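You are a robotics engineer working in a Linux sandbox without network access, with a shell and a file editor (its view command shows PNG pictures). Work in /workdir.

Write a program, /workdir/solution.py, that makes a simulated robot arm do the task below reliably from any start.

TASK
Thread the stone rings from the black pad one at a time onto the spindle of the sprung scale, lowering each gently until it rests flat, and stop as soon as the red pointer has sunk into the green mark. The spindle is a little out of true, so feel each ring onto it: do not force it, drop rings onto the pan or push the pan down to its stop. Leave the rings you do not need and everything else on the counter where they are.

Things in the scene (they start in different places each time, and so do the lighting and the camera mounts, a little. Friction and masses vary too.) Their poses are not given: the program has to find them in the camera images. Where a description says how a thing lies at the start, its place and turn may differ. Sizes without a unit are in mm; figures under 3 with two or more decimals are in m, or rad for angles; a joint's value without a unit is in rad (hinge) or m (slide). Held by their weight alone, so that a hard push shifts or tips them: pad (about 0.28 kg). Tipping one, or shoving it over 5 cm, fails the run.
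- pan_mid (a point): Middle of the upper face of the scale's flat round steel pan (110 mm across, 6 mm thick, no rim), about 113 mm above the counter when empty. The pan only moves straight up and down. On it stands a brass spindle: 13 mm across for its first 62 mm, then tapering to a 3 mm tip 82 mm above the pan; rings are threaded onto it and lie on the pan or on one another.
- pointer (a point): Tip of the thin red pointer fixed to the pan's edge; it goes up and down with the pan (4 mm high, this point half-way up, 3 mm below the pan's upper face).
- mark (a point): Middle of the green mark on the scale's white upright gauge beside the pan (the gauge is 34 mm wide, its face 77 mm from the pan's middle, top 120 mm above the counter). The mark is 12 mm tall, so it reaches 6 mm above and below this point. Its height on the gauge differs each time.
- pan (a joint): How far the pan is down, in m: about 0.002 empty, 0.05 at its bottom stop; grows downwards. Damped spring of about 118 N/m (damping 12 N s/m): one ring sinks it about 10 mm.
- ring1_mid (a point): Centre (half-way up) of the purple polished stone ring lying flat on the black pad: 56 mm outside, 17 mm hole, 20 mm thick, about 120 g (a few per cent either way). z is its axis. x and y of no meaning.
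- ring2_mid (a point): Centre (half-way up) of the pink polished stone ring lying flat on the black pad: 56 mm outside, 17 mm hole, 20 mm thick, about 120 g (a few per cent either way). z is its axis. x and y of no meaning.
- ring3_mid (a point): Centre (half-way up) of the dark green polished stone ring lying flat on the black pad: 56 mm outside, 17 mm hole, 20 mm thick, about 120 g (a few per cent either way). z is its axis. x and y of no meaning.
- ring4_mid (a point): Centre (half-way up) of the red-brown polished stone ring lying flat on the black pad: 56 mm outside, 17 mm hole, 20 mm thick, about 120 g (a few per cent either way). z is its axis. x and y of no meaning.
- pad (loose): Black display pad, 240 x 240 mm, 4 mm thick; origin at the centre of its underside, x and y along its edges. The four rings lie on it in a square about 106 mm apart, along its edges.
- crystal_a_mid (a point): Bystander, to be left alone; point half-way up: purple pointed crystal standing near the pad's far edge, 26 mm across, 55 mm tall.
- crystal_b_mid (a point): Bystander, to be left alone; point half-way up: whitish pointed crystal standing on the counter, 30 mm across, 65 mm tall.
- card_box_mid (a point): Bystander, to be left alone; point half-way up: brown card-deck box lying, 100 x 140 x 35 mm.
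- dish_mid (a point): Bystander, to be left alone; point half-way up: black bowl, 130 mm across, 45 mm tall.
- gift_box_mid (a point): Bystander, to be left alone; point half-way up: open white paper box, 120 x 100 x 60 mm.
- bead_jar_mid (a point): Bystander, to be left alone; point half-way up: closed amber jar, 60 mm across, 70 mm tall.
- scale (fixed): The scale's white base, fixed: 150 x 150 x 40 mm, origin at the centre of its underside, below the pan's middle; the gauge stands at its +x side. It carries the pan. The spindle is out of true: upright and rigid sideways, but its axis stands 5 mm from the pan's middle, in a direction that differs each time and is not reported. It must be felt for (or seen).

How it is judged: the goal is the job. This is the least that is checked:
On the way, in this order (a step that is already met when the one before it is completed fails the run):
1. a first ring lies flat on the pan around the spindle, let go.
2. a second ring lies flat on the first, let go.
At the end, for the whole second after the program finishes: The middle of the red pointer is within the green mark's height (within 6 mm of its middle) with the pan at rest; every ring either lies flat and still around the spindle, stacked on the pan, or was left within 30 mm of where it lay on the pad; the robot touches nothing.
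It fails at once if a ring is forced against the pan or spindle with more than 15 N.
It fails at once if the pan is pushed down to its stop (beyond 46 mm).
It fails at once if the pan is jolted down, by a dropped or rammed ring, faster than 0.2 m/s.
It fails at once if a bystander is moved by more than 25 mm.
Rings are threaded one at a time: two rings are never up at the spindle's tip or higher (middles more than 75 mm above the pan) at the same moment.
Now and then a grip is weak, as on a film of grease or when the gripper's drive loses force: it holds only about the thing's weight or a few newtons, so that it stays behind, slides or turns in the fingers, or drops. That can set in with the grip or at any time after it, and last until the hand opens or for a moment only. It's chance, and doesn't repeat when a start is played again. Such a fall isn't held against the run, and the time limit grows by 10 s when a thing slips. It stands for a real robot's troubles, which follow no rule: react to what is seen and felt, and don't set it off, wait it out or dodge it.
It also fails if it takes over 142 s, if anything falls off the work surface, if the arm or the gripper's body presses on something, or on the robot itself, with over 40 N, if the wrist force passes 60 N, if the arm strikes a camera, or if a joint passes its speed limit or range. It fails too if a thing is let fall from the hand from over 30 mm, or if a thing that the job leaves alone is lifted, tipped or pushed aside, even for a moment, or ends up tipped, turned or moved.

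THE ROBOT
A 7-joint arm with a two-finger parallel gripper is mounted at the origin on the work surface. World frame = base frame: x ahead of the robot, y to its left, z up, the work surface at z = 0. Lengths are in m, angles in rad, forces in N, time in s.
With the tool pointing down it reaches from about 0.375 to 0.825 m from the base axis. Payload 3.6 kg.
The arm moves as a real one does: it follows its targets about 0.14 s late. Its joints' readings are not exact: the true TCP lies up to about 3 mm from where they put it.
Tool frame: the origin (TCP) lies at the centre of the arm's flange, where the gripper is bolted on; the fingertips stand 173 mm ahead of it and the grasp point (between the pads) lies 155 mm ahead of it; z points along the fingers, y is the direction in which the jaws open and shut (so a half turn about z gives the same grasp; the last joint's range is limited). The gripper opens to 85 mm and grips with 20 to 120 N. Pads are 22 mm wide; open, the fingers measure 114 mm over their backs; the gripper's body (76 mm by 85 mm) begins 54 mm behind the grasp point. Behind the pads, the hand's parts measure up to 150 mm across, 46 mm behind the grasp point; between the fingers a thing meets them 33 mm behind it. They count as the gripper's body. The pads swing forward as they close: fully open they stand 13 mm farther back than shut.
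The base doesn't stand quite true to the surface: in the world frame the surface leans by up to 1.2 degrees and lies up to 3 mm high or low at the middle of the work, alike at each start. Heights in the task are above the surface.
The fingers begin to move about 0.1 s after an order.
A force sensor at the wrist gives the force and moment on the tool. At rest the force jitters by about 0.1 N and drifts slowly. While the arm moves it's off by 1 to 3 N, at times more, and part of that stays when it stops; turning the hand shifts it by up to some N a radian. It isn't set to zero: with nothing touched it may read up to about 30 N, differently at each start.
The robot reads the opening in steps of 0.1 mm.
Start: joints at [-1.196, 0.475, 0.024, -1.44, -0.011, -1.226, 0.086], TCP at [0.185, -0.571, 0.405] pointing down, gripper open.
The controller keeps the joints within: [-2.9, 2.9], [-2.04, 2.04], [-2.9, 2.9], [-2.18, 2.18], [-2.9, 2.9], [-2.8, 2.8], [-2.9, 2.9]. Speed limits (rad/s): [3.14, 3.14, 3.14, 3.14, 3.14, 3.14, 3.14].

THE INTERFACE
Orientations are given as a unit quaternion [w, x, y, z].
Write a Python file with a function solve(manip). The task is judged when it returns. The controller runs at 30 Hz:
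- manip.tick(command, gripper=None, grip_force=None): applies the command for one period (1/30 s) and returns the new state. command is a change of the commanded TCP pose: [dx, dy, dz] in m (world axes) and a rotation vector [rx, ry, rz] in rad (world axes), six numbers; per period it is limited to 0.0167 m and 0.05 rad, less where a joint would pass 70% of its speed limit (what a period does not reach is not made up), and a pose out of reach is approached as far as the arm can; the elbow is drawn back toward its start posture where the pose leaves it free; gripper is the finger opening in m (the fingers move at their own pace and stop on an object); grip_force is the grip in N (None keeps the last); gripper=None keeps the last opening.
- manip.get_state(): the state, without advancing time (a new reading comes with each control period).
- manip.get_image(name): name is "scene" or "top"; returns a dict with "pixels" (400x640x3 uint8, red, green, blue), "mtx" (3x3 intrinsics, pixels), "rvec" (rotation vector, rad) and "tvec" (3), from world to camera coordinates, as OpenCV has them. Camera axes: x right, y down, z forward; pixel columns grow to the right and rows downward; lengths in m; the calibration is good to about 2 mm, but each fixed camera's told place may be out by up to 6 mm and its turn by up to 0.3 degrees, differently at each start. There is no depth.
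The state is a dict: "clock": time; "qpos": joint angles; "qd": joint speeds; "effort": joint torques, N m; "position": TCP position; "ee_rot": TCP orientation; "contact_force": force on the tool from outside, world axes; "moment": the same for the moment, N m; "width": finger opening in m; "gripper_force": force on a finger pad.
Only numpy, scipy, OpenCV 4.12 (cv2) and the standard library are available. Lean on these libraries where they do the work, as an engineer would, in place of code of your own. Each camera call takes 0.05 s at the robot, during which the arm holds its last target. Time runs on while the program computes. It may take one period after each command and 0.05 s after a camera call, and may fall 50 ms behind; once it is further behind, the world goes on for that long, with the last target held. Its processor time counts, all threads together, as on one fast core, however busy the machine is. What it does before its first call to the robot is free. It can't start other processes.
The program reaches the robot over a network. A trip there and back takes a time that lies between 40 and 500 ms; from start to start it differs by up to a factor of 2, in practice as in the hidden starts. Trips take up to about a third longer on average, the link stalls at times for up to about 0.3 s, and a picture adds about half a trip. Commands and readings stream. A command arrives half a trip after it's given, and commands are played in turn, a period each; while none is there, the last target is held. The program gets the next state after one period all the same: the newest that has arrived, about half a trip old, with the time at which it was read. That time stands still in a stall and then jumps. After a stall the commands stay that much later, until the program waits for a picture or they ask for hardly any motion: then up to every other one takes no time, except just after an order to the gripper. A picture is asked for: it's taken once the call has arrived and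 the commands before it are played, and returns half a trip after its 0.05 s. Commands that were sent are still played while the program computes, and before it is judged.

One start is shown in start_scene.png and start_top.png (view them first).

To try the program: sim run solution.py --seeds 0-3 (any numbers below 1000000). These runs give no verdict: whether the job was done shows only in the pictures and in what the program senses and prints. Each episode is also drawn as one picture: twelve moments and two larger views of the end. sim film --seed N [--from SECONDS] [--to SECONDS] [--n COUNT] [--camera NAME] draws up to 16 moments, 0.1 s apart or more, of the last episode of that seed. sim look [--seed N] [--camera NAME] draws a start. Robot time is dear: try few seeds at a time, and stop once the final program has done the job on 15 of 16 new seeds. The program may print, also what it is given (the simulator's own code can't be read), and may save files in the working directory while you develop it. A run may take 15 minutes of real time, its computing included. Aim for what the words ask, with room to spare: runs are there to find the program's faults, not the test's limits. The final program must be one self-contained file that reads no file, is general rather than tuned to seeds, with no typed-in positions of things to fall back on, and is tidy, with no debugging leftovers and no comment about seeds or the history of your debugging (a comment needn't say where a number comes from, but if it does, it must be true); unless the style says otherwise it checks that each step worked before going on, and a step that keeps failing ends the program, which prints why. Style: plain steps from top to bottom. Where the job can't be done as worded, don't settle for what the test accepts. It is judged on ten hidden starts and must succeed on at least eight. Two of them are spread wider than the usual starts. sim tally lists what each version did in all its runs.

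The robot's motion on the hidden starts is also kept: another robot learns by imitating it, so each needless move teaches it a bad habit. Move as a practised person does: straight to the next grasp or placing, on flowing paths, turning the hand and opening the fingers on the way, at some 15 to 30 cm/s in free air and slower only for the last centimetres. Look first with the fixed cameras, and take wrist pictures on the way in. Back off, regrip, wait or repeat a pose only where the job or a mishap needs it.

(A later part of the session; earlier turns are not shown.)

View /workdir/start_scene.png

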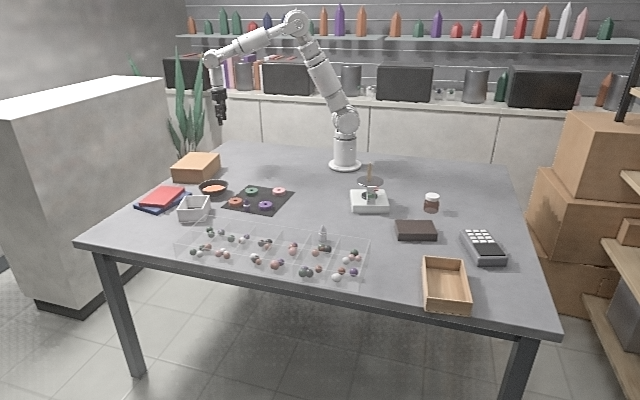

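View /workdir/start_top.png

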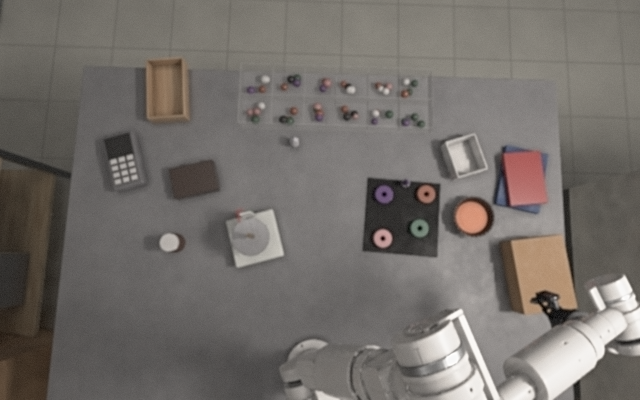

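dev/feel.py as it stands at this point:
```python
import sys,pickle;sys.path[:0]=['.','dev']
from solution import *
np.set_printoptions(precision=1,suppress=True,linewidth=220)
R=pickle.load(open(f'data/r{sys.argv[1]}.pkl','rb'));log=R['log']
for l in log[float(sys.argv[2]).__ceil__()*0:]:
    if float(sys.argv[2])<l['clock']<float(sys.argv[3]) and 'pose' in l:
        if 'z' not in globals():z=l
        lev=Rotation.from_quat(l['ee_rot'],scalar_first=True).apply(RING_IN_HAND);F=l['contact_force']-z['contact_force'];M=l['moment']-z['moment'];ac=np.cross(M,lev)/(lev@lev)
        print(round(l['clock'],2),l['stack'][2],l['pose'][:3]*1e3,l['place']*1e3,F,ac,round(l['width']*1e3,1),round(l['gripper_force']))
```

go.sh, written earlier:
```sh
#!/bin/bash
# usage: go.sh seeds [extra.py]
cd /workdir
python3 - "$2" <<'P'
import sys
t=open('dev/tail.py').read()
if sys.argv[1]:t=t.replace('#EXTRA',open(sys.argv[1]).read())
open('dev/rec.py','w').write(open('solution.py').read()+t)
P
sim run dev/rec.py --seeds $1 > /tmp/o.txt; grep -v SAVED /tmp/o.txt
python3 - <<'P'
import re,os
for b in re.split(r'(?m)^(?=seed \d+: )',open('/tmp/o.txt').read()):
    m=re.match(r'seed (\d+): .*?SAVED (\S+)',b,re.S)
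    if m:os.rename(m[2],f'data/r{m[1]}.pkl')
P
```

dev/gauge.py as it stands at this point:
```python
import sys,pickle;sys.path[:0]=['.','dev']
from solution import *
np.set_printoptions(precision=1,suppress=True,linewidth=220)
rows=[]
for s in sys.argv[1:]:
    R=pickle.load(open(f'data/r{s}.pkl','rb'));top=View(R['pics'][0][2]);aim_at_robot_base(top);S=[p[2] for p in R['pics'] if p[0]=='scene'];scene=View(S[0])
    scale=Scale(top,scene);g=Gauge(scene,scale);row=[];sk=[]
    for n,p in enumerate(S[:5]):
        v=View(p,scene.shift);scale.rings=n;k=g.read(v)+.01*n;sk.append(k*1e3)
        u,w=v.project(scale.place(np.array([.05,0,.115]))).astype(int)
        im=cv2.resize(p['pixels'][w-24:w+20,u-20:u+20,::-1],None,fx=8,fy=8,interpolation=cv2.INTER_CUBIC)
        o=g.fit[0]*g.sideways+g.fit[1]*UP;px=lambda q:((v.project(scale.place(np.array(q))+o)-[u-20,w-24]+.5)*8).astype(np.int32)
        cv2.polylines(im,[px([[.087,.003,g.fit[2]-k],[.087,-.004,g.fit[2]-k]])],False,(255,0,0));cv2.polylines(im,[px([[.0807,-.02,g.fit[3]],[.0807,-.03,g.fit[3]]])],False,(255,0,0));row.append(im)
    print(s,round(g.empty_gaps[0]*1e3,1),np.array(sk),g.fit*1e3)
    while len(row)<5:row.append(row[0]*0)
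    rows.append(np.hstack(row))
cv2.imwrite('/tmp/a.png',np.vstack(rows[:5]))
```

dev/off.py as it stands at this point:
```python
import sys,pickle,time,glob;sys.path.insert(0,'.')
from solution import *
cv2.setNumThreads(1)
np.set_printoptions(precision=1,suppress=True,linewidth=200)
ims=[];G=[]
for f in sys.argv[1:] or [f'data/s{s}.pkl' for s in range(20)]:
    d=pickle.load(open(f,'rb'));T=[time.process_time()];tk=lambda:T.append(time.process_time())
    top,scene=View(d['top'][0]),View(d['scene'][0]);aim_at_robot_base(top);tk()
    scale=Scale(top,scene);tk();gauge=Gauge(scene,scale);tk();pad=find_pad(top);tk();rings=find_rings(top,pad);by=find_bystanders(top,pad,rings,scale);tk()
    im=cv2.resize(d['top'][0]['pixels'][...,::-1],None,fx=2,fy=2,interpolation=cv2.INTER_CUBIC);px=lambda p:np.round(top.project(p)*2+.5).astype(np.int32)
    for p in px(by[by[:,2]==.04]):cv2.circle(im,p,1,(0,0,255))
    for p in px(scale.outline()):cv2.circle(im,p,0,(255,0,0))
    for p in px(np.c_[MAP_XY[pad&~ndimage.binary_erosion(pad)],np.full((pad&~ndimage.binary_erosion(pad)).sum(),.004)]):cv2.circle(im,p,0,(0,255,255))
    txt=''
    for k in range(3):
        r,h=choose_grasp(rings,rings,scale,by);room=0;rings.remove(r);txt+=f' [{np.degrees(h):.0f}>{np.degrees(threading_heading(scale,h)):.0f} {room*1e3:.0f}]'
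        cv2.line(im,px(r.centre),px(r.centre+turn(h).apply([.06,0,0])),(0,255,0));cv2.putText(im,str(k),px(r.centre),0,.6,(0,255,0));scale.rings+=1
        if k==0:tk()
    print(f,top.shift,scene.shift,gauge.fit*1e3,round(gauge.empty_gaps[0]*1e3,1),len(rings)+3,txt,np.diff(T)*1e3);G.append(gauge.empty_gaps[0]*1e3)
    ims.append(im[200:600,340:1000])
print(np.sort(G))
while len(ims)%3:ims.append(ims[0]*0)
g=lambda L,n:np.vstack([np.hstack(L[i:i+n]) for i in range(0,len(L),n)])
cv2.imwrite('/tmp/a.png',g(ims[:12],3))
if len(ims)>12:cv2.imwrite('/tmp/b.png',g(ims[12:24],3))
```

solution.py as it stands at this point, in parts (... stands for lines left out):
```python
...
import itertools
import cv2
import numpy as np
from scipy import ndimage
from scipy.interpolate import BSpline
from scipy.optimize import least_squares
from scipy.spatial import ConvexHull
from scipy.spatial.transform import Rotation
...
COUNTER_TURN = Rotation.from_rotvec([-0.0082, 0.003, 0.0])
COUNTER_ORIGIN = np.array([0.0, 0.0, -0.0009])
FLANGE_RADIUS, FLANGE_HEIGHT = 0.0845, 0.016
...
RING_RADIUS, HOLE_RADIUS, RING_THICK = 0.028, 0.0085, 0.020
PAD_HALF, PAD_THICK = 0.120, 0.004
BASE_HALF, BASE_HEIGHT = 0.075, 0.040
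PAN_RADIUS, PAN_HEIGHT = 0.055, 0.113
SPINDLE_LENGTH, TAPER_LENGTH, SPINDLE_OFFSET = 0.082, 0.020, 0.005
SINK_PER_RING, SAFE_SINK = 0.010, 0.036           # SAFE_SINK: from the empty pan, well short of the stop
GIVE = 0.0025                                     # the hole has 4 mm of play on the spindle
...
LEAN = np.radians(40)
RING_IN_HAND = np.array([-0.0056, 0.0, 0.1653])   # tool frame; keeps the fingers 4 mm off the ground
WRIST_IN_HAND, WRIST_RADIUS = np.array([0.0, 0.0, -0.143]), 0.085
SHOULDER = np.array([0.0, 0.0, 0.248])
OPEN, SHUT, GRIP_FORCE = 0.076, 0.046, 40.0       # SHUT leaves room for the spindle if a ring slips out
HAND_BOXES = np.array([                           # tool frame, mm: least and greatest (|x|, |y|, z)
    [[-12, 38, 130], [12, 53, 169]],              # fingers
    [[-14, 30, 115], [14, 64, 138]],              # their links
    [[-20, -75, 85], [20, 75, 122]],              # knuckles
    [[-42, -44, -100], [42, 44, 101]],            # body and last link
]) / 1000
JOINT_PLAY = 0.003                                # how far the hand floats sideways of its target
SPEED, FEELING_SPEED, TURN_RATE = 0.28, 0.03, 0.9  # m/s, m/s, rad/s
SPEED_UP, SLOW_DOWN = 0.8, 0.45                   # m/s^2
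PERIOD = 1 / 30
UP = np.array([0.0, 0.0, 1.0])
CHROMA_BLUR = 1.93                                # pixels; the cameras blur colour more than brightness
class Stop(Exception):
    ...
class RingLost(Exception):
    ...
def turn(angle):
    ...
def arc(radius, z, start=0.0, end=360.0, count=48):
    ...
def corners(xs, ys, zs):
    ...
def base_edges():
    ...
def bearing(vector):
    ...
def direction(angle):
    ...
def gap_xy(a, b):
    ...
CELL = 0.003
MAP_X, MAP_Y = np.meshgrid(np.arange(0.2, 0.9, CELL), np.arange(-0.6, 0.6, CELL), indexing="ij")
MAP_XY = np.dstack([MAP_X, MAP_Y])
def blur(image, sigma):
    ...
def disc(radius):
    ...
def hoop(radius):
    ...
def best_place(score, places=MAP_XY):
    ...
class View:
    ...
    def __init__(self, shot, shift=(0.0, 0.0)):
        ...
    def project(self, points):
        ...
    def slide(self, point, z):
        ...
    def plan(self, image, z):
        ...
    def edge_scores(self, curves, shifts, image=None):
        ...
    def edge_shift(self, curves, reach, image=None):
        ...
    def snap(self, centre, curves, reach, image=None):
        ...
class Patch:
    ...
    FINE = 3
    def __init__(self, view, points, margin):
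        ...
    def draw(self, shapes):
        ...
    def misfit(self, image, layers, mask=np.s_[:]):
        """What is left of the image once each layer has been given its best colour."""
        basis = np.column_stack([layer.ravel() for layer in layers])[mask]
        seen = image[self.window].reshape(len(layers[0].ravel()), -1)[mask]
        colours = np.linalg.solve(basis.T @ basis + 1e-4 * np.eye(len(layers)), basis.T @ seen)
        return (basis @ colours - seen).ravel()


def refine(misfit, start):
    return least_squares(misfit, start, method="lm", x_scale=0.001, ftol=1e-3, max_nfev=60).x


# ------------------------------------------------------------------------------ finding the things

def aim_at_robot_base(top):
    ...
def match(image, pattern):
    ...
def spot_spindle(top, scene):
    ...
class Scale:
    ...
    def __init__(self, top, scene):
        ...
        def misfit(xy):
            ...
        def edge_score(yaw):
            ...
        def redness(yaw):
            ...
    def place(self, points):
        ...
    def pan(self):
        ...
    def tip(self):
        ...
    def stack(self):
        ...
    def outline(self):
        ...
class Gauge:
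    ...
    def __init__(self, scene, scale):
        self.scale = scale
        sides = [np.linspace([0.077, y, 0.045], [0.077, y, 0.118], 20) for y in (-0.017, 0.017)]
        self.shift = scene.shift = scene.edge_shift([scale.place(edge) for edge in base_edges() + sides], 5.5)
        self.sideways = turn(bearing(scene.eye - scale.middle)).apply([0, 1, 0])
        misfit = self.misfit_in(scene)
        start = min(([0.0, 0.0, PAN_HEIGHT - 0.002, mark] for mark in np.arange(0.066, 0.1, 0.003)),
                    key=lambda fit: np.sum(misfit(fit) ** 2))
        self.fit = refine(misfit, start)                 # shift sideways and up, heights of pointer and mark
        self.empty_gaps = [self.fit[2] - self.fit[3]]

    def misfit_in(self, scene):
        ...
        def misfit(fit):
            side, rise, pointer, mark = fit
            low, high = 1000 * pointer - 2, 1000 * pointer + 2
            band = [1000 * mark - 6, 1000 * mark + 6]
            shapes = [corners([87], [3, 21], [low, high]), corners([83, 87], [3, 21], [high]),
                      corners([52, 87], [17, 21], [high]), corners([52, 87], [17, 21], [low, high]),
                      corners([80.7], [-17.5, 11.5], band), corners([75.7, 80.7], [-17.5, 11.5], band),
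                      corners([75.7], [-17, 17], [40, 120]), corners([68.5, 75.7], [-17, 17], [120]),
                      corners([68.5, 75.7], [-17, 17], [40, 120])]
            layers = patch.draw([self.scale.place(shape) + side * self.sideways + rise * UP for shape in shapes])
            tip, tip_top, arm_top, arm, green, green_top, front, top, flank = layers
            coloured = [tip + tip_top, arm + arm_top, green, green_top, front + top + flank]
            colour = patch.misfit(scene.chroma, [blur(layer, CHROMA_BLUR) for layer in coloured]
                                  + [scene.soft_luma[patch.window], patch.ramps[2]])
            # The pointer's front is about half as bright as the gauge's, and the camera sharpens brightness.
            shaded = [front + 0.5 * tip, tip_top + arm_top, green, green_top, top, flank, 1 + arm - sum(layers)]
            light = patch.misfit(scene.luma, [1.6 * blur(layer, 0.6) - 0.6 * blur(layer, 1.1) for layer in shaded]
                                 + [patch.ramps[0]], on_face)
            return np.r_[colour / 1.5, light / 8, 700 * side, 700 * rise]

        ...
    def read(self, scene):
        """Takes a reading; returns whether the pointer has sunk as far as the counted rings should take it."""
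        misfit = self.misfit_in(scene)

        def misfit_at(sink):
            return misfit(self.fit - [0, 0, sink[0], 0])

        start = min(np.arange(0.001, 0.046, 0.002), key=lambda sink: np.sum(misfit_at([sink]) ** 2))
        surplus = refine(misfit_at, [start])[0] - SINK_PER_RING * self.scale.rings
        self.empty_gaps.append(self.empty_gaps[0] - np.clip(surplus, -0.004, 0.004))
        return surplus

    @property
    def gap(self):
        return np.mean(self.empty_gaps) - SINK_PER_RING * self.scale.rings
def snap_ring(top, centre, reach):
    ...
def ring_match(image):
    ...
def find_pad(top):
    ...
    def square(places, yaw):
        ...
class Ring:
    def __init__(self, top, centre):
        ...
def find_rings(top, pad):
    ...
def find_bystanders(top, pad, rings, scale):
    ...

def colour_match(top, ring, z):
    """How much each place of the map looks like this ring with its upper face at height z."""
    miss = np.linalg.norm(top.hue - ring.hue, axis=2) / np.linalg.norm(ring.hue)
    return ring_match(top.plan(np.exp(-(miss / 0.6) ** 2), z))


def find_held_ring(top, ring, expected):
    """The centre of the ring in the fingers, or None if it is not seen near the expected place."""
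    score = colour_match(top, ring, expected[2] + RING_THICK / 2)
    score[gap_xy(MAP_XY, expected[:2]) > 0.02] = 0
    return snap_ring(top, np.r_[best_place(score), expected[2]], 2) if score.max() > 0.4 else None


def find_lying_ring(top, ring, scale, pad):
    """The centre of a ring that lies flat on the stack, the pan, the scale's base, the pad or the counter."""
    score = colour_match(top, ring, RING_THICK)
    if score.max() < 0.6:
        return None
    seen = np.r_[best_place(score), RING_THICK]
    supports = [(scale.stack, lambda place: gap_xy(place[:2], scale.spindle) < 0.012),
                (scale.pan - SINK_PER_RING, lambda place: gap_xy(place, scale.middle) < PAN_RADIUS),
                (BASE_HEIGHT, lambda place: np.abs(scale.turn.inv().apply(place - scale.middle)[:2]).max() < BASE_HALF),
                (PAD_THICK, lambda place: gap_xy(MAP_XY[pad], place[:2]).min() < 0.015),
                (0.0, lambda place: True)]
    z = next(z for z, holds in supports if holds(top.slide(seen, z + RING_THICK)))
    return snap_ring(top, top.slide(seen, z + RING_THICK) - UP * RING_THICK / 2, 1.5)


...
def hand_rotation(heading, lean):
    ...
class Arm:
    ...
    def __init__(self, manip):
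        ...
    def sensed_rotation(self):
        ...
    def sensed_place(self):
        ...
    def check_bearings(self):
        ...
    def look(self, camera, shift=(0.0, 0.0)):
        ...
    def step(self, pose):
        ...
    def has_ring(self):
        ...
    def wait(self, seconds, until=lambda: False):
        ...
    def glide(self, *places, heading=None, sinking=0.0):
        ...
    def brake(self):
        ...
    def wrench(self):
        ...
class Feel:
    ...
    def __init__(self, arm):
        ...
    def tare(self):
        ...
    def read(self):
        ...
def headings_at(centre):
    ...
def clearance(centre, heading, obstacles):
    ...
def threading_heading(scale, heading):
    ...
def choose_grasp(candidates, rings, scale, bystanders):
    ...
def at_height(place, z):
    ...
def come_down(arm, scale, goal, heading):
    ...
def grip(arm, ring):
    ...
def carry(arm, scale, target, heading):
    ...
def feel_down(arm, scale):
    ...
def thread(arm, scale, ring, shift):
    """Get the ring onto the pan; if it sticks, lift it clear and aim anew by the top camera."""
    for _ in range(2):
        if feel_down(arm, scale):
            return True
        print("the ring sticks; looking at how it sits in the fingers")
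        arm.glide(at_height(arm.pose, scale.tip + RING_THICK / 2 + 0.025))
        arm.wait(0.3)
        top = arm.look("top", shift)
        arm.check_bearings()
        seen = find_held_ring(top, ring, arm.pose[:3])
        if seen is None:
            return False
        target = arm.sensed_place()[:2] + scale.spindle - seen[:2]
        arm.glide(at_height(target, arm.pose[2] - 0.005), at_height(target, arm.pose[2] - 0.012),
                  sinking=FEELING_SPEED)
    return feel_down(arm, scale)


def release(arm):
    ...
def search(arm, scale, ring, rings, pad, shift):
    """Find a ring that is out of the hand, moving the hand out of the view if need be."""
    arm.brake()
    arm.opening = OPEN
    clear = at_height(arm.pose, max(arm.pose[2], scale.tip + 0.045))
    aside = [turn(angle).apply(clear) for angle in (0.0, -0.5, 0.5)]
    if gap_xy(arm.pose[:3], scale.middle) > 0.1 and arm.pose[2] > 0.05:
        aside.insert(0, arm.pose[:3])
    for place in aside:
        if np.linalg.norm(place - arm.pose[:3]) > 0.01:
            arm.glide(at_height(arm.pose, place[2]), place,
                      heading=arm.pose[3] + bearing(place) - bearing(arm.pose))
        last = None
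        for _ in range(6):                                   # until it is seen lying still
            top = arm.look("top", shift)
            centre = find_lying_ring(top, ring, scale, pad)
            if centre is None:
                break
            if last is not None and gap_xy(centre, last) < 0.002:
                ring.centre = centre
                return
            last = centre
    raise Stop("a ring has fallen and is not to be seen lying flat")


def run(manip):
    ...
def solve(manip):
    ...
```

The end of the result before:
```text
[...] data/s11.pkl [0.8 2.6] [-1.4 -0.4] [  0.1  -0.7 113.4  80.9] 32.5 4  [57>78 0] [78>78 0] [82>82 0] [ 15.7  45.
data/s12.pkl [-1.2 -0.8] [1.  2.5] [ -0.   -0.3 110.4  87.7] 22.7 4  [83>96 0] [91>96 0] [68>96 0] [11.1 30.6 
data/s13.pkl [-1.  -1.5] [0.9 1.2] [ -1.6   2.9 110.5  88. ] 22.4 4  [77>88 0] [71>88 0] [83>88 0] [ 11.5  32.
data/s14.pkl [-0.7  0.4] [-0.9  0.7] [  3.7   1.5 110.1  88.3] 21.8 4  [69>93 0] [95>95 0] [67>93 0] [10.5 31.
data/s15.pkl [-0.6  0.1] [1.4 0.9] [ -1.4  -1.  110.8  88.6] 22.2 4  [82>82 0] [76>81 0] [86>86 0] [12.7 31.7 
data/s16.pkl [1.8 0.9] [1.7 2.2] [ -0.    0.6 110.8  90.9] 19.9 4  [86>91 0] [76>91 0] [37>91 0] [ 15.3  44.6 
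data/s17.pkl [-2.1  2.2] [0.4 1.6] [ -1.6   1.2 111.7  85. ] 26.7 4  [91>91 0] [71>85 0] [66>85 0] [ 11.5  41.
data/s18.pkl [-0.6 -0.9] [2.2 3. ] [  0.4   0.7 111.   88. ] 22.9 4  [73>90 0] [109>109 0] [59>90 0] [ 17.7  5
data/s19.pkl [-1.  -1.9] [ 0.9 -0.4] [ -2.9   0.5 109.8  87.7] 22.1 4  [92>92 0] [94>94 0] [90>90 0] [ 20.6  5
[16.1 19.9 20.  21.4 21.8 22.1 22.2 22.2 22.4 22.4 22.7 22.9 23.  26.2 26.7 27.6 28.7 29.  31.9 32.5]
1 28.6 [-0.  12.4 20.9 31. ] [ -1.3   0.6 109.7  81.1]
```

```bash
cd /workdir; python3 - <<'E'
s=open('solution.py').read()
a='''        start = min(([0.0, 0.0, PAN_HEIGHT - 0.002, mark] for mark in np.arange(0.066, 0.1, 0.003)),
                    key=lambda fit: np.sum(misfit(fit) ** 2))
        self.fit = refine(misfit, start)                 # shift sideways and up, heights of pointer and mark
'''
b='''        pointer = PAN_HEIGHT - 0.002
        fit = refine(misfit, *([0.0, 0.0, pointer, mark] for mark in np.arange(0.066, 0.1, 0.003)))
        self.fit = refine(misfit, *(fit + [0, 0, step, 0] for step in np.arange(-0.004, 0.0041, 0.001)))
'''
assert a in s;s=s.replace(a,b)
a='''        start = min(np.arange(0.001, 0.046, 0.002), key=lambda sink: np.sum(misfit_at([sink]) ** 2))
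        surplus = refine(misfit_at, [start])[0] - SINK_PER_RING * self.scale.rings
'''
b='''        surplus = refine(misfit_at, *np.arange(0.001, 0.046, 0.002)[:, None])[0] - SINK_PER_RING * self.scale.rings
'''
assert a in s;s=s.replace(a,b)
s=s.replace('''def refine(misfit, start):
''','''def refine(misfit, *starts):
    """Least squares, from the best of the starts."""
    start = min(starts, key=lambda guess: np.sum(misfit(guess) ** 2))
''')
s=s.replace('''            side, rise, pointer, mark = fit
''','''            side, rise, pointer, mark = fit                  # shifts of the whole gauge; heights on it
''')
open('solution.py','w').write(s)
E
OMP_NUM_THREADS=1 python3 dev/off.py | tail -1
cat > dev/sum.py <<'E'
import sys,pickle,glob,os;sys.path[:0]=['.','dev']
from solution import *
np.set_printoptions(precision=1,suppress=True,linewidth=220)
rows=[]
for s in sys.argv[1:]:
    R=pickle.load(open(f'data/r{s}.pkl','rb'));log=R['log'];print('== seed',s,'q4',round(min(l['qpos'][3] for l in log),2),'q7',round(max(l['qpos'][6] for l in log),2))
    for n,i,j,r,a in R['ev']:
        L=log[i:j]
        if n=='grip':txt=f"  grip t={L[-1]['clock']:.1f} slack {r*1e3:.1f} z {L[-1]['place'][2]*1e3:.1f} w {L[-1]['width']*1e3:.1f}"
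        if n=='feel_down':
            k=[k for k,l in enumerate(L) if l['place'][2]<L[0]['pose'][2]+.004][0];z=L[k];lev=Rotation.from_quat(z['ee_rot'],scalar_first=True).apply(RING_IN_HAND)
            ac=np.array([np.linalg.norm(np.cross(l['moment']-z['moment'],lev))/(lev@lev) for l in L[k:]]);F=ndimage.uniform_filter1d(np.array([l['contact_force']-z['contact_force'] for l in L[k:]]),3,axis=0)
            print(txt,f"| feel {r} {L[-1]['clock']-L[0]['clock']:.1f}s moved",(L[-1]['pose']-L[0]['pose'])[:2]*1e3,f"peak {ac.max():.1f} F {np.linalg.norm(F,axis=1).max():.1f} end z {L[-1]['place'][2]*1e3:.0f}/{L[-1]['pose'][2]*1e3:.0f}")
        if n in('find_held_ring','find_lying_ring'):print('  ',n,log[i-1]['clock'],None if r is None else r*1e3)
    weak=[round(l['clock'],1) for l in log if l['g']==SHUT and 'grip' not in l['stack'] and l['gripper_force']<35]
    if weak:print('  weak at',weak[0],weak[-1],len(weak))
    f=max(glob.glob(f'pics/film_*_{s}.png'),key=os.path.getmtime);im=cv2.imread(f)
    row=np.hstack([cv2.resize(im[800:1020,130:500],None,fx=1.3,fy=1.3,interpolation=cv2.INTER_CUBIC)[:286],cv2.resize(im[850:960,780:1010],None,fx=2.6,fy=2.6,interpolation=cv2.INTER_CUBIC)[:286]]);cv2.putText(row,s,(2,16),0,.6,(0,255,255),2);rows.append(row)
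while len(rows)%2:rows.append(rows[0]*0)
cv2.imwrite('/tmp/b.png',np.vstack([np.hstack(rows[i:i+2]) for i in range(0,len(rows),2)]))
E
dev/go.sh 2-5; python3 dev/sum.py 2 3 4 5
```

View /tmp/b.png

```text
[16.1 19.9 20.  21.5 21.8 22.1 22.2 22.2 22.3 22.4 22.6 22.9 23.1 26.6 26.7 27.7 28.7 29.  31.9 32.5]
seed 2: ran (34.2 s, 0.42 s of it while the program computed)
  peaks (forces smoothed over 0.04 s; joint_speed as a share of its limit): {'wrist_N': 8.32, 'joint_speed': 0.44}
  printed:
    the pointer stands 28.8 mm above the middle of the mark
    ring 1 is on; the pointer stands 18.3 mm above the mark's middle 0.0009372979688692992
    ring 2 is on; the pointer stands 8.1 mm above the mark's middle 0.0009140994905041146
    ring 3 is on; the pointer stands -2.0 mm above the mark's middle 0.001252102798957759
seed 3: ran (44.11 s, 0.29 s of it while the program computed)
  peaks (forces smoothed over 0.04 s; joint_speed as a share of its limit): {'wrist_N': 10.98, 'joint_speed': 0.47}
  printed:
    the pointer stands 23.1 mm above the middle of the mark
    ring 1 is on; the pointer stands 14.9 mm above the mark's middle -0.003507491394943948
    the ring is out of the hand; looking for it
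    ring 2 is on; the pointer stands 5.1 mm above the mark's middle -0.0024748216860440916
    ring 3 is on; the pointer stands -4.4 mm above the mark's middle -0.003840253106802447
seed 4: ran (25.69 s, 0.42 s of it while the program computed)
  peaks (forces smoothed over 0.04 s; joint_speed as a share of its limit): {'wrist_N': 7.32, 'joint_speed': 0.36}
  printed:
    the pointer stands 19.9 mm above the middle of the mark
    ring 1 is on; the pointer stands 10.2 mm above the mark's middle -0.0005407476544560148
    ring 2 is on; the pointer stands 1.1 mm above the mark's middle -0.002999999999999999
seed 5: ran (35.76 s, 0.33 s of it while the program computed)
  peaks (forces smoothed over 0.04 s; joint_speed as a share of its limit): {'wrist_N': 13.21, 'joint_speed': 0.4}
  printed:
    the pointer stands 27.7 mm above the middle of the mark
    ring 1 is on; the pointer stands 16.3 mm above the mark's middle 0.002899642099271021
    ring 2 is on; the pointer stands 6.5 mm above the mark's middle 0.0007349268279541778
    ring 3 is on; the pointer stands -3.5 mm above the mark's middle 0.0010216281562223616
seed 2 drawn, picture: /workdir/pics/film_27_2.png
seed 3 drawn, picture: /workdir/pics/film_27_3.png
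seed 4 drawn, picture: /workdir/pics/film_27_4.png
seed 5 drawn, picture: /workdir/pics/film_27_5.png
4 run
== seed 2 q4 -1.89 q7 2.56
  grip t=5.5 slack 2.0 z 16.6 w 54.1 | feel True 3.8s moved [1.4 0.5] peak 5.7 F 6.9 end z 125/115
  grip t=16.0 slack 0.8 z 14.4 w 55.4 | feel True 3.1s moved [0. 0.] peak 0.6 F 1.3 end z 133/125
  grip t=25.5 slack -0.5 z 13.9 w 55.1 | feel True 2.7s moved [0. 0.] peak 0.6 F 1.0 end z 143/135
== seed 3 q4 -2.03 q7 2.46
  grip t=5.0 slack 3.6 z 16.5 w 56.0 | feel True 3.3s moved [0. 0.] peak 0.5 F 1.1 end z 124/115
   find_lying_ring 17.6667 [ 570.8 -278.4   14. ]
   find_lying_ring 17.6667 [ 571.8 -278.8   14. ]
  grip t=21.8 slack 0.1 z 14.0 w 54.1 | feel True 3.6s moved [-0.2 -2.6] peak 1.1 F 1.8 end z 132/125
  grip t=33.9 slack -0.8 z 13.8 w 55.9 | feel True 3.0s moved [0. 0.] peak 0.6 F 1.1 end z 142/135
  weak at 16.7 17.7 31
== seed 4 q4 -2.01 q7 2.52
  grip t=5.7 slack 2.1 z 17.1 w 54.4 | feel True 4.2s moved [0.5 2.6] peak 2.4 F 3.3 end z 125/115
  grip t=16.7 slack 0.3 z 13.7 w 55.2 | feel True 2.9s moved [0. 0.] peak 0.4 F 0.8 end z 132/125
== seed 5 q4 -1.93 q7 2.51
  grip t=5.7 slack 4.0 z 16.8 w 55.9 | feel True 3.6s moved [0. 0.] peak 0.8 F 1.3 end z 120/115
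  grip t=16.0 slack -0.7 z 14.3 w 54.7 | feel True 3.1s moved [0. 0.] peak 0.3 F 1.1 end z 133/125
  grip t=26.0 slack -1.1 z 13.4 w 54.7 | feel True 3.1s moved [0. 0.] peak 0.3 F 0.9 end z 140/135
```

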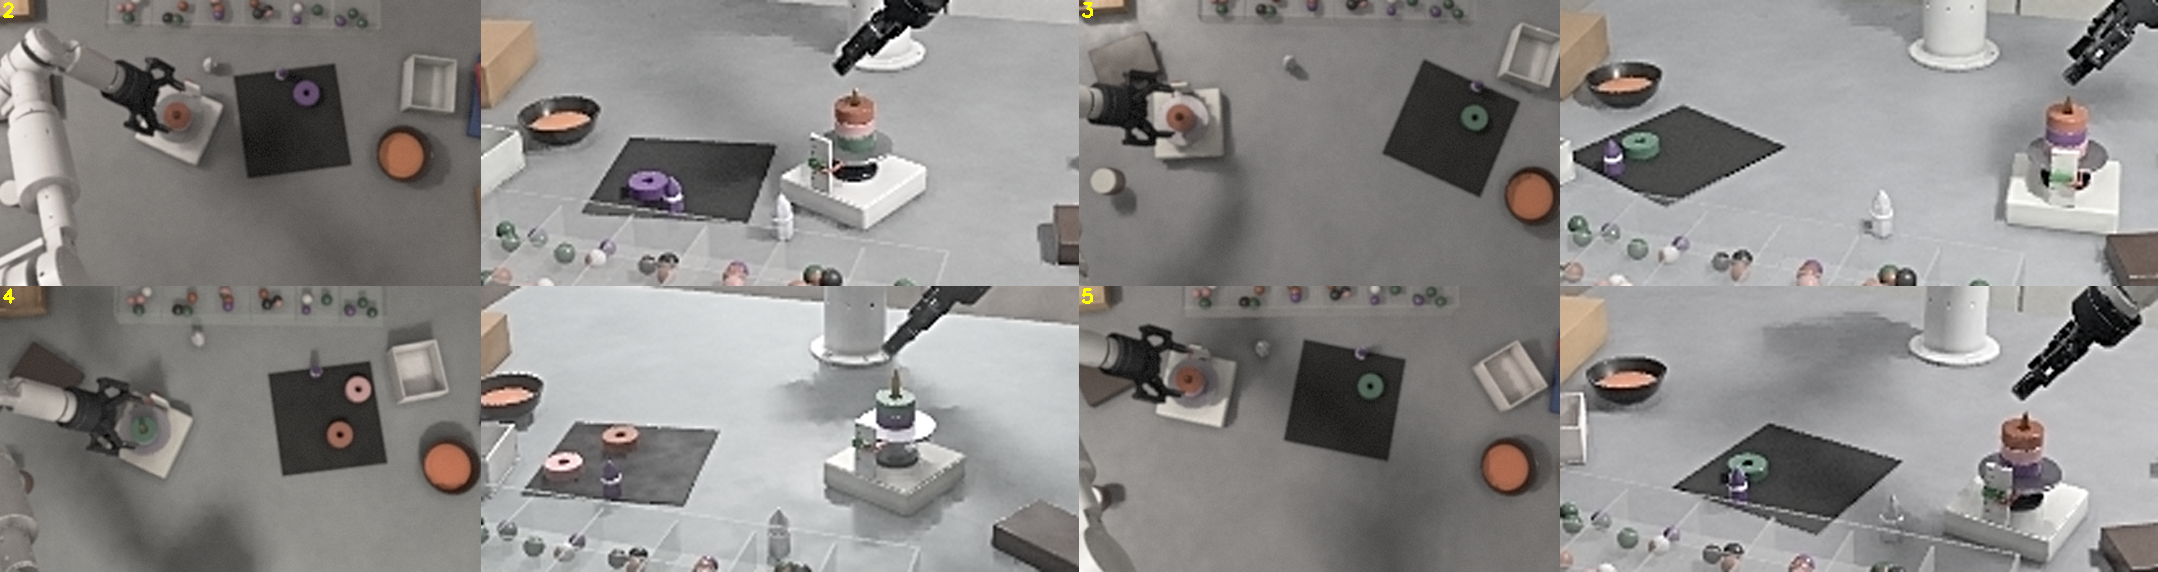

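```bash
cd /workdir; sed -i 's/interpolation=cv2.INTER_CUBIC/interpolation=cv2.INTER_NEAREST/; s/w-24:w+20,u-20:u+20/w-8:w+18,u-18:u+14/; s/fx=8,fy=8/fx=12,fy=12/; s/\[u-20,w-24\]+.5)\*8/[u-18,w-8]+.5)*12/' dev/gauge.py; python3 dev/gauge.py 1 2 3 4 5; python3 dev/feel.py 2 7.9 10.6 | awk 'NR%2'; python3 - <<'E'
import pickle,numpy as np
from scipy import ndimage
np.set_printoptions(precision=1,suppress=True)
for s in (2,3,4,5):
    L=pickle.load(open(f'data/r{s}.pkl','rb'))['log'];F=np.array([l['contact_force'] for l in L]);F-=np.median(F,0);n=np.linalg.norm(F,axis=1)
    print(s,[(round(L[i]['clock'],1),F[i]) for i in np.where((n==ndimage.maximum_filter1d(n,40))&(n>5))[0]])
E
```

View /tmp/a.png

```text
1 28.6 [ 0.  12.5 21.  31. ] [ -1.3   0.6 109.7  81.1]
2 28.8 [-0.  10.9 20.9 31.3] [  0.3  -0.2 112.8  84. ]
3 23.1 [-0.   6.5 17.5 26.2] [  0.3   0.7 110.1  87. ]
4 19.9 [-0.   9.5 17. ] [ -0.6  -0.  109.7  89.8]
5 27.7 [-0.  12.9 20.7 31. ] [  0.    0.6 112.   84.2]
7.92 w [525.5  84.8 202. ] [524.2  82.7 227.2] [0. 0. 0.] [0. 0. 0.] 54.0 42
7.98 w [525.5  84.8 200. ] [525.5  84.3 222.6] [0.3 0.4 0.3] [ 0.1 -0.1  0. ] 54.0 42
8.05 w [525.5  84.8 198. ] [526.5  85.4 219. ] [0.8 0.6 0.6] [ 0.2 -0.2  0.1] 54.0 42
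8.06 w [525.5  84.8 196. ] [526.5  85.5 218.6] [0.6 0.5 0.8] [ 0.1 -0.1  0.1] 54.0 42
8.12 w [525.5  84.8 194. ] [526.4  85.5 215.5] [0.8 0.6 0.7] [ 0.1 -0.1  0.1] 54.0 42
8.19 w [525.5  84.8 192. ] [526.2  85.1 213.1] [0.9 0.1 0.1] [ 0.1 -0.2  0.1] 54.0 42
8.22 w [525.5  84.8 190. ] [526.1  84.8 212. ] [ 0.2 -0.1  0.2] [ 0.  -0.2  0.1] 54.0 42
8.24 w [525.5  84.8 188. ] [526.1  84.7 211.4] [0.3 0.4 0. ] [ 0.1 -0.2  0.1] 54.0 42
8.31 w [525.5  84.8 186.1] [526.   84.2 209.3] [ 0.4  0.6 -0.2] [ 0.1 -0.2  0.1] 54.0 42
8.38 w [525.5  84.8 185. ] [525.9  83.8 207.2] [0.2 0.3 0.1] [ 0.1 -0.2  0.1] 54.0 42
8.57 w [525.5  84.8 184.7] [525.9  82.4 201. ] [ 0.6 -0.1 -0.4] [ 0.1 -0.2  0.1] 54.0 42
8.62 w [525.5  84.8 183. ] [525.9  82.1 199.8] [ 0.3 -0.2 -0.3] [ 0.1 -0.2  0.1] 54.0 42
8.68 w [525.5  84.8 181. ] [526.   81.6 197.8] [ 1.  -0.2  0.2] [ 0.2 -0.4  0.2] 54.0 42
8.74 w [525.8  81.9 179. ] [525.9  82.1 196. ] [ 1.   0.2 -0.3] [ 0.1 -0.2  0.1] 54.0 42
8.81 w [525.9  80.5 177. ] [525.7  83.  193.9] [ 0.8 -0.4  0.4] [ 0.1 -0.2  0.1] 54.0 42
8.88 w [526.   79.8 175. ] [525.6  83.5 192. ] [ 0.8 -0.   0.1] [ 0.1 -0.2  0.1] 54.0 42
8.97 w [526.   79.4 173. ] [525.5  84.  189. ] [ 0.7 -0.   0.3] [ 0.1 -0.2  0.1] 54.0 42
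9.04 w [526.   79.3 171. ] [525.5  84.2 187. ] [ 0.6 -0.1  0.2] [ 0.1 -0.2  0.1] 54.0 42
9.11 w [526.   79.2 169. ] [525.4  84.3 185.5] [0.3 0.2 0. ] [ 0.1 -0.1  0.1] 54.0 42
9.18 w [526.1  79.2 167. ] [525.4  84.4 184.5] [0.6 0.2 0.1] [ 0.1 -0.2  0.1] 54.0 42
9.24 w [526.1  79.1 165.1] [525.5  84.4 183.4] [0.7 0.3 0. ] [ 0.1 -0.2  0.1] 54.0 42
9.32 w [526.1  79.1 163. ] [525.5  84.3 181.5] [0.4 0.1 0.2] [ 0.1 -0.2  0.1] 54.0 42
9.38 w [526.1  79.1 159.7] [525.5  83.6 179.6] [0.2 0.1 0.6] [ 0.1 -0.2  0.1] 54.0 42
9.43 w [526.1  79.1 155.7] [525.5  83.  178.1] [1.2 2.1 0.9] [ 0.1  0.8 -0.6] 54.0 42
9.47 w [525.9  82.3 151.7] [525.7  82.8 176.8] [1.4 2.3 0.7] [ 0.3  1.3 -1.1] 54.0 42
9.54 w [526.1  83.8 147.9] [525.5  83.1 174.9] [ 0.8  0.5 -0. ] [ 0.2  0.3 -0.3] 54.0 42
9.6 w [526.3  84.6 144.5] [525.2  83.5 173.2] [ 0.6 -0.4  0. ] [ 0.  -0.2  0.1] 54.0 42
9.62 w [526.4  84.9 141.1] [525.1  83.6 172.7] [0.3 0.1 0. ] [ 0.  -0.1  0.1] 54.0 42
9.73 w [526.1  85.1 138.5] [525.7  82.7 169. ] [1.1 3.8 0.6] [ 0.1  2.5 -1.9] 54.0 42
9.78 w [526.   85.1 137. ] [525.8  82.6 167.7] [1.1 5.  0.8] [ 0.   3.1 -2.4] 54.0 42
9.83 w [526.   85.1 136.7] [526.   82.3 165.9] [1.5 6.7 0.9] [ 0.1  4.2 -3.2] 54.0 43
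9.9 w [526.1  84.9 136.7] [526.2  82.3 163.9] [1.5 7.1 1.4] [ 0.2  4.3 -3.3] 54.0 43
10.03 w [526.3  84.8 136.7] [526.5  82.1 158.5] [2.  8.2 2.4] [ 0.8  4.4 -3.5] 54.0 43
10.1 w [526.7  84.7 136.7] [526.6  82.2 155.3] [2.3 6.4 1.3] [ 0.8  3.7 -3. ] 54.0 43
10.18 w [526.9  84.7 136.7] [526.4  82.6 151.3] [1.3 3.6 0.9] [ 0.5  1.8 -1.5] 54.0 42
10.24 w [526.9  84.9 136.7] [526.3  82.8 147.8] [0.6 1.2 0.8] [ 0.3  0.9 -0.7] 54.0 42
10.31 w [526.9  85.1 136.7] [526.2  82.9 144.3] [1.  0.5 0. ] [ 0.2  0.2 -0.2] 54.0 42
10.38 w [526.9  85.2 136.4] [526.2  83.  141.1] [0.1 0.1 0.2] [ 0.1 -0.1  0.1] 54.0 42
10.44 w [526.9  85.3 134.7] [526.   83.  138.6] [0.7 0.1 0. ] [ 0.1 -0.1  0.1] 54.0 42
10.51 w [526.9  85.3 131.7] [526.   83.  137.1] [0.5 0.3 0.1] [ 0.1 -0.1  0. ] 54.0 42
10.57 w [526.9  85.3 128.1] [526.2  82.9 136.4] [0.7 0.3 0. ] [ 0.1 -0.   0. ] 54.0 42
2 [(5.7, array([-1.2,  3. ,  7.6])), (5.7, array([-1.2,  3. ,  7.6])), (10.0, array([1.4, 8. , 1.6])), (16.1, array([1.3, 0.6, 7.3])), (25.5, array([ 0.3,  1.6, 10.2]))]
3 [(5.0, array([-1.5, 11.8, 18. ])), (16.4, array([-3.2,  4.1,  9.5])), (22.1, array([ 4.1, -1.1,  6.3])), (33.9, array([ 4.2,  9.9, 14.2]))]
4 [(4.4, array([ 1.7,  5.3, -0.1])), (6.2, array([2.9, 0.1, 6.3])), (16.8, array([0.5, 2.2, 7.1]))]
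5 [(5.7, array([-1.3,  7.8, 14.2])), (16.0, array([ 0.7,  7.8, 12.4])), (26.6, array([ 3.8, -0. , 13.7]))]
```

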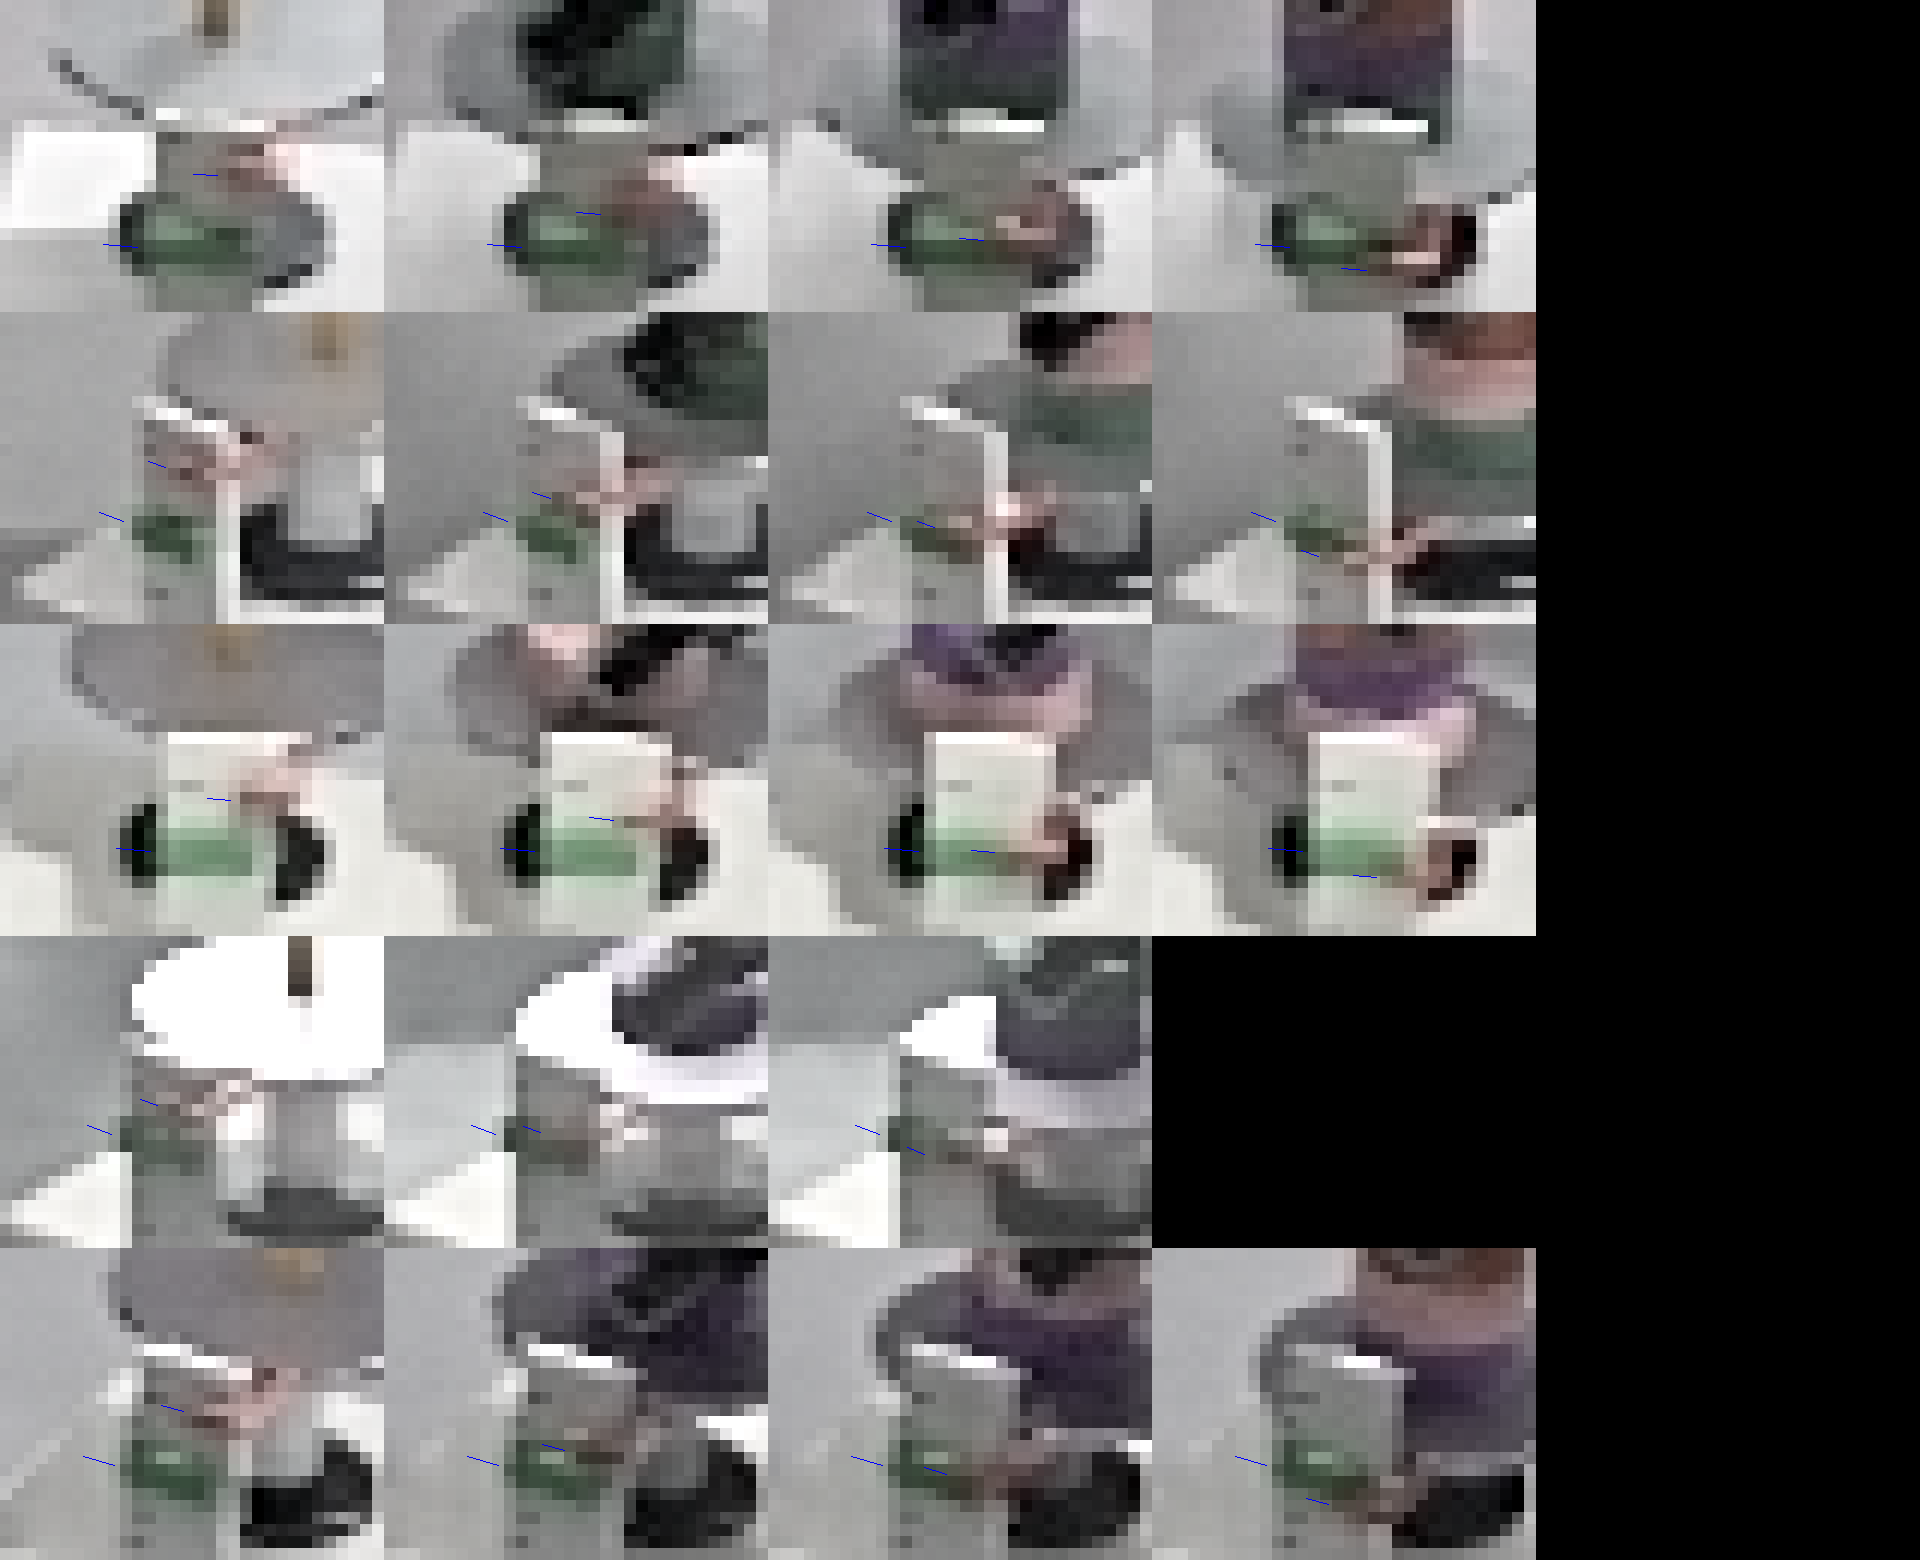

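```bash
cd /workdir; cat > dev/t12.py <<'E'
import sys,pickle,glob;sys.path[:0]=['.','dev']
from solution import *
np.set_printoptions(precision=1,suppress=True,linewidth=220)
A=[]
def best(scene,curves,img=None,reach=1.5,lat=0):
    st=np.array(list(itertools.product(np.arange(-lat,lat+.01,.1),np.arange(-reach,reach+.01,.05))));return st[np.argmax(scene.edge_scores(curves,st,img))]
for f in sorted(glob.glob('data/s*.pkl'),key=lambda f:int(f[6:-4])):
    d=pickle.load(open(f,'rb'));top,scene=View(d['top'][0]),View(d['scene'][0]);aim_at_robot_base(top);scale=Scale(top,scene);g=Gauge(scene,scale)
    pr=lambda q:scene.project(scale.place(np.array(q)));mm=1/(pr([.08,0,.08])-pr([.08,0,.081]))[1]
    az=np.degrees(bearing(scene.eye-scale.middle));ga=np.degrees(scale.turn.as_rotvec()[2]);M=scale.middle
    far=[M+arc(.055,.113,az+95,az+265,50)]
    nr=lambda z:[M+arc(.055,z,az-80,min(ga-25,az-30),16),M+arc(.055,z,max(ga+35,az+25),az+80,16)]
    img=np.dstack([scene.luma,3*scene.chroma])
    h=lambda c,**k:-best(scene,c,**k)[1]*mm
    r=[(g.fit[2]+g.fit[1])*1e3-110,g.fit[1]*1e3,h(far,img=img),h(far+nr(.113)+nr(.107),img=img,lat=.6),h(far+nr(.107),lat=.6),h([scale.place(e) for e in base_edges()]),h([scale.place(np.linspace([.077,-.015,.12],[.077,.015,.12],20))]),(g.fit[3]+g.fit[1])*1e3]
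    A.append(r);print(f,round(az-ga),np.array(r))
A=np.array(A);np.save('/tmp/A.npy',A);n=A.shape[1]-1
print('ptr rise far rim3 rim2 base gtop');print(A.mean(0));print(np.array([[np.std(A[:,i]-A[:,j]) for i in range(n)] for j in range(n)]))
for k in range(n):print(k,np.sort(110+A[:,k]-A[:,k].mean()+.5-A[:,-1]))
E
python3 dev/t12.py
```

```text
data/s0.pkl 43 [ 0.5  0.7  1.5  1.1  1.7 -0.   1.7 88.4]
data/s1.pkl 3 [ 0.6  0.8  1.4  1.   1.  -0.  -0.6 81.9]
data/s2.pkl 38 [ 2.7  0.2  3.   1.9  3.4 -0.   2.1 83.8]
data/s3.pkl 2 [ 0.5  0.8  2.3  2.1  2.9 -0.   6.2 87.4]
data/s4.pkl 35 [-0.5 -0.1  1.9  1.3  2.4 -0.  -0.2 89.5]
data/s5.pkl 21 [ 3.2  1.7  1.8  1.2  2.8 -0.   1.6 85.5]
data/s6.pkl 16 [ 1.1  2.   3.1  1.6  4.9 -0.   1.6 89.5]
data/s7.pkl 19 [ 1.9  1.3  1.8  2.   3.  -0.   6.  80. ]
data/s8.pkl -4 [ 2.9 -0.   1.7  3.1  2.3  0.2  1.2 86.2]
data/s9.pkl -8 [ 0.3 -0.3  1.6  3.1  2.9  3.1  1.8 94.3]
data/s10.pkl 32 [ 1.9  0.7  0.8  1.9  1.9 -0.   0.6 89.6]
data/s11.pkl 41 [ 2.7 -0.7  2.1  2.6  4.3 -0.   2.8 80.2]
data/s12.pkl 24 [ 0.  -0.3 -0.4  0.4 -0.4 -0.  -1.3 87.4]
data/s13.pkl 22 [ 3.3  3.   2.1  1.7  2.9 -0.2  2.3 90.9]
data/s14.pkl -14 [ 1.6  1.5 -0.8 -1.5 -0.6 -0.   4.4 89.8]
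data/s15.pkl 37 [-0.2 -1.  -1.2 -1.4 -1.  -0.   4.1 87.6]
data/s16.pkl 15 [ 1.4  0.6  1.   2.4  1.8  0.4  0.6 91.6]
data/s17.pkl 17 [ 2.9  1.2  1.4  1.   1.6 -0.   0.8 86.1]
data/s18.pkl 31 [ 1.6  0.7  3.4  2.   4.6 -0.   1.6 88.7]
data/s19.pkl 33 [ 0.3  0.5 -0.4 -0.8  0.4 -0.   6.2 88.2]
ptr rise far rim3 rim2 base gtop
[ 1.4  0.7  1.4  1.3  2.1  0.2  2.2 87.3]
[[0.  1.1 1.3 1.4 1.5 1.5 2.4]
 [1.1 0.  1.3 1.6 1.6 1.3 2.2]
 [1.3 1.3 0.  0.9 0.6 1.4 2.6]
 [1.4 1.6 0.9 0.  1.  1.2 2.8]
 [1.5 1.6 0.6 1.  0.  1.7 2.7]
 [1.5 1.3 1.4 1.2 1.7 0.  2.3]
 [2.4 2.2 2.6 2.8 2.7 2.3 0. ]]
0 [15.1 18.9 19.1 20.6 20.9 21.2 21.2 21.3 21.4 21.4 21.7 22.  22.2 25.7 25.8 26.7 27.7 28.  31.  31.5]
1 [15.3 18.9 20.2 20.9 21.3 21.5 21.9 21.9 22.2 22.2 22.2 22.3 23.2 23.6 24.9 26.  26.3 28.7 29.  31.1]
2 [16.5 18.5 18.6 20.3 20.3 20.4 20.5 21.3 21.5 22.3 22.6 23.8 24.  24.4 24.5 25.4 28.3 28.6 30.9 31. ]
3 [17.9 18.  19.9 20.  20.1 20.2 20.9 21.3 21.5 21.9 22.2 22.5 23.9 24.1 24.9 26.1 27.3 28.2 31.2 31.5]
4 [17.  17.9 18.6 19.7 20.4 20.6 20.6 20.7 21.2 21.7 23.7 23.9 23.9 24.2 24.4 25.7 27.4 28.  31.4 32.4]
5 [19.1 19.2 19.2 20.5 20.8 20.8 20.8 21.6 22.  22.2 22.7 22.9 23.  24.2 24.3 24.8 26.6 28.4 30.1 30.3]
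6 [15.9 17.4 18.6 19.4 19.7 19.7 20.4 21.2 21.7 22.9 23.  23.3 24.4 24.8 25.8 26.3 26.7 27.1 30.9 34.4]
```

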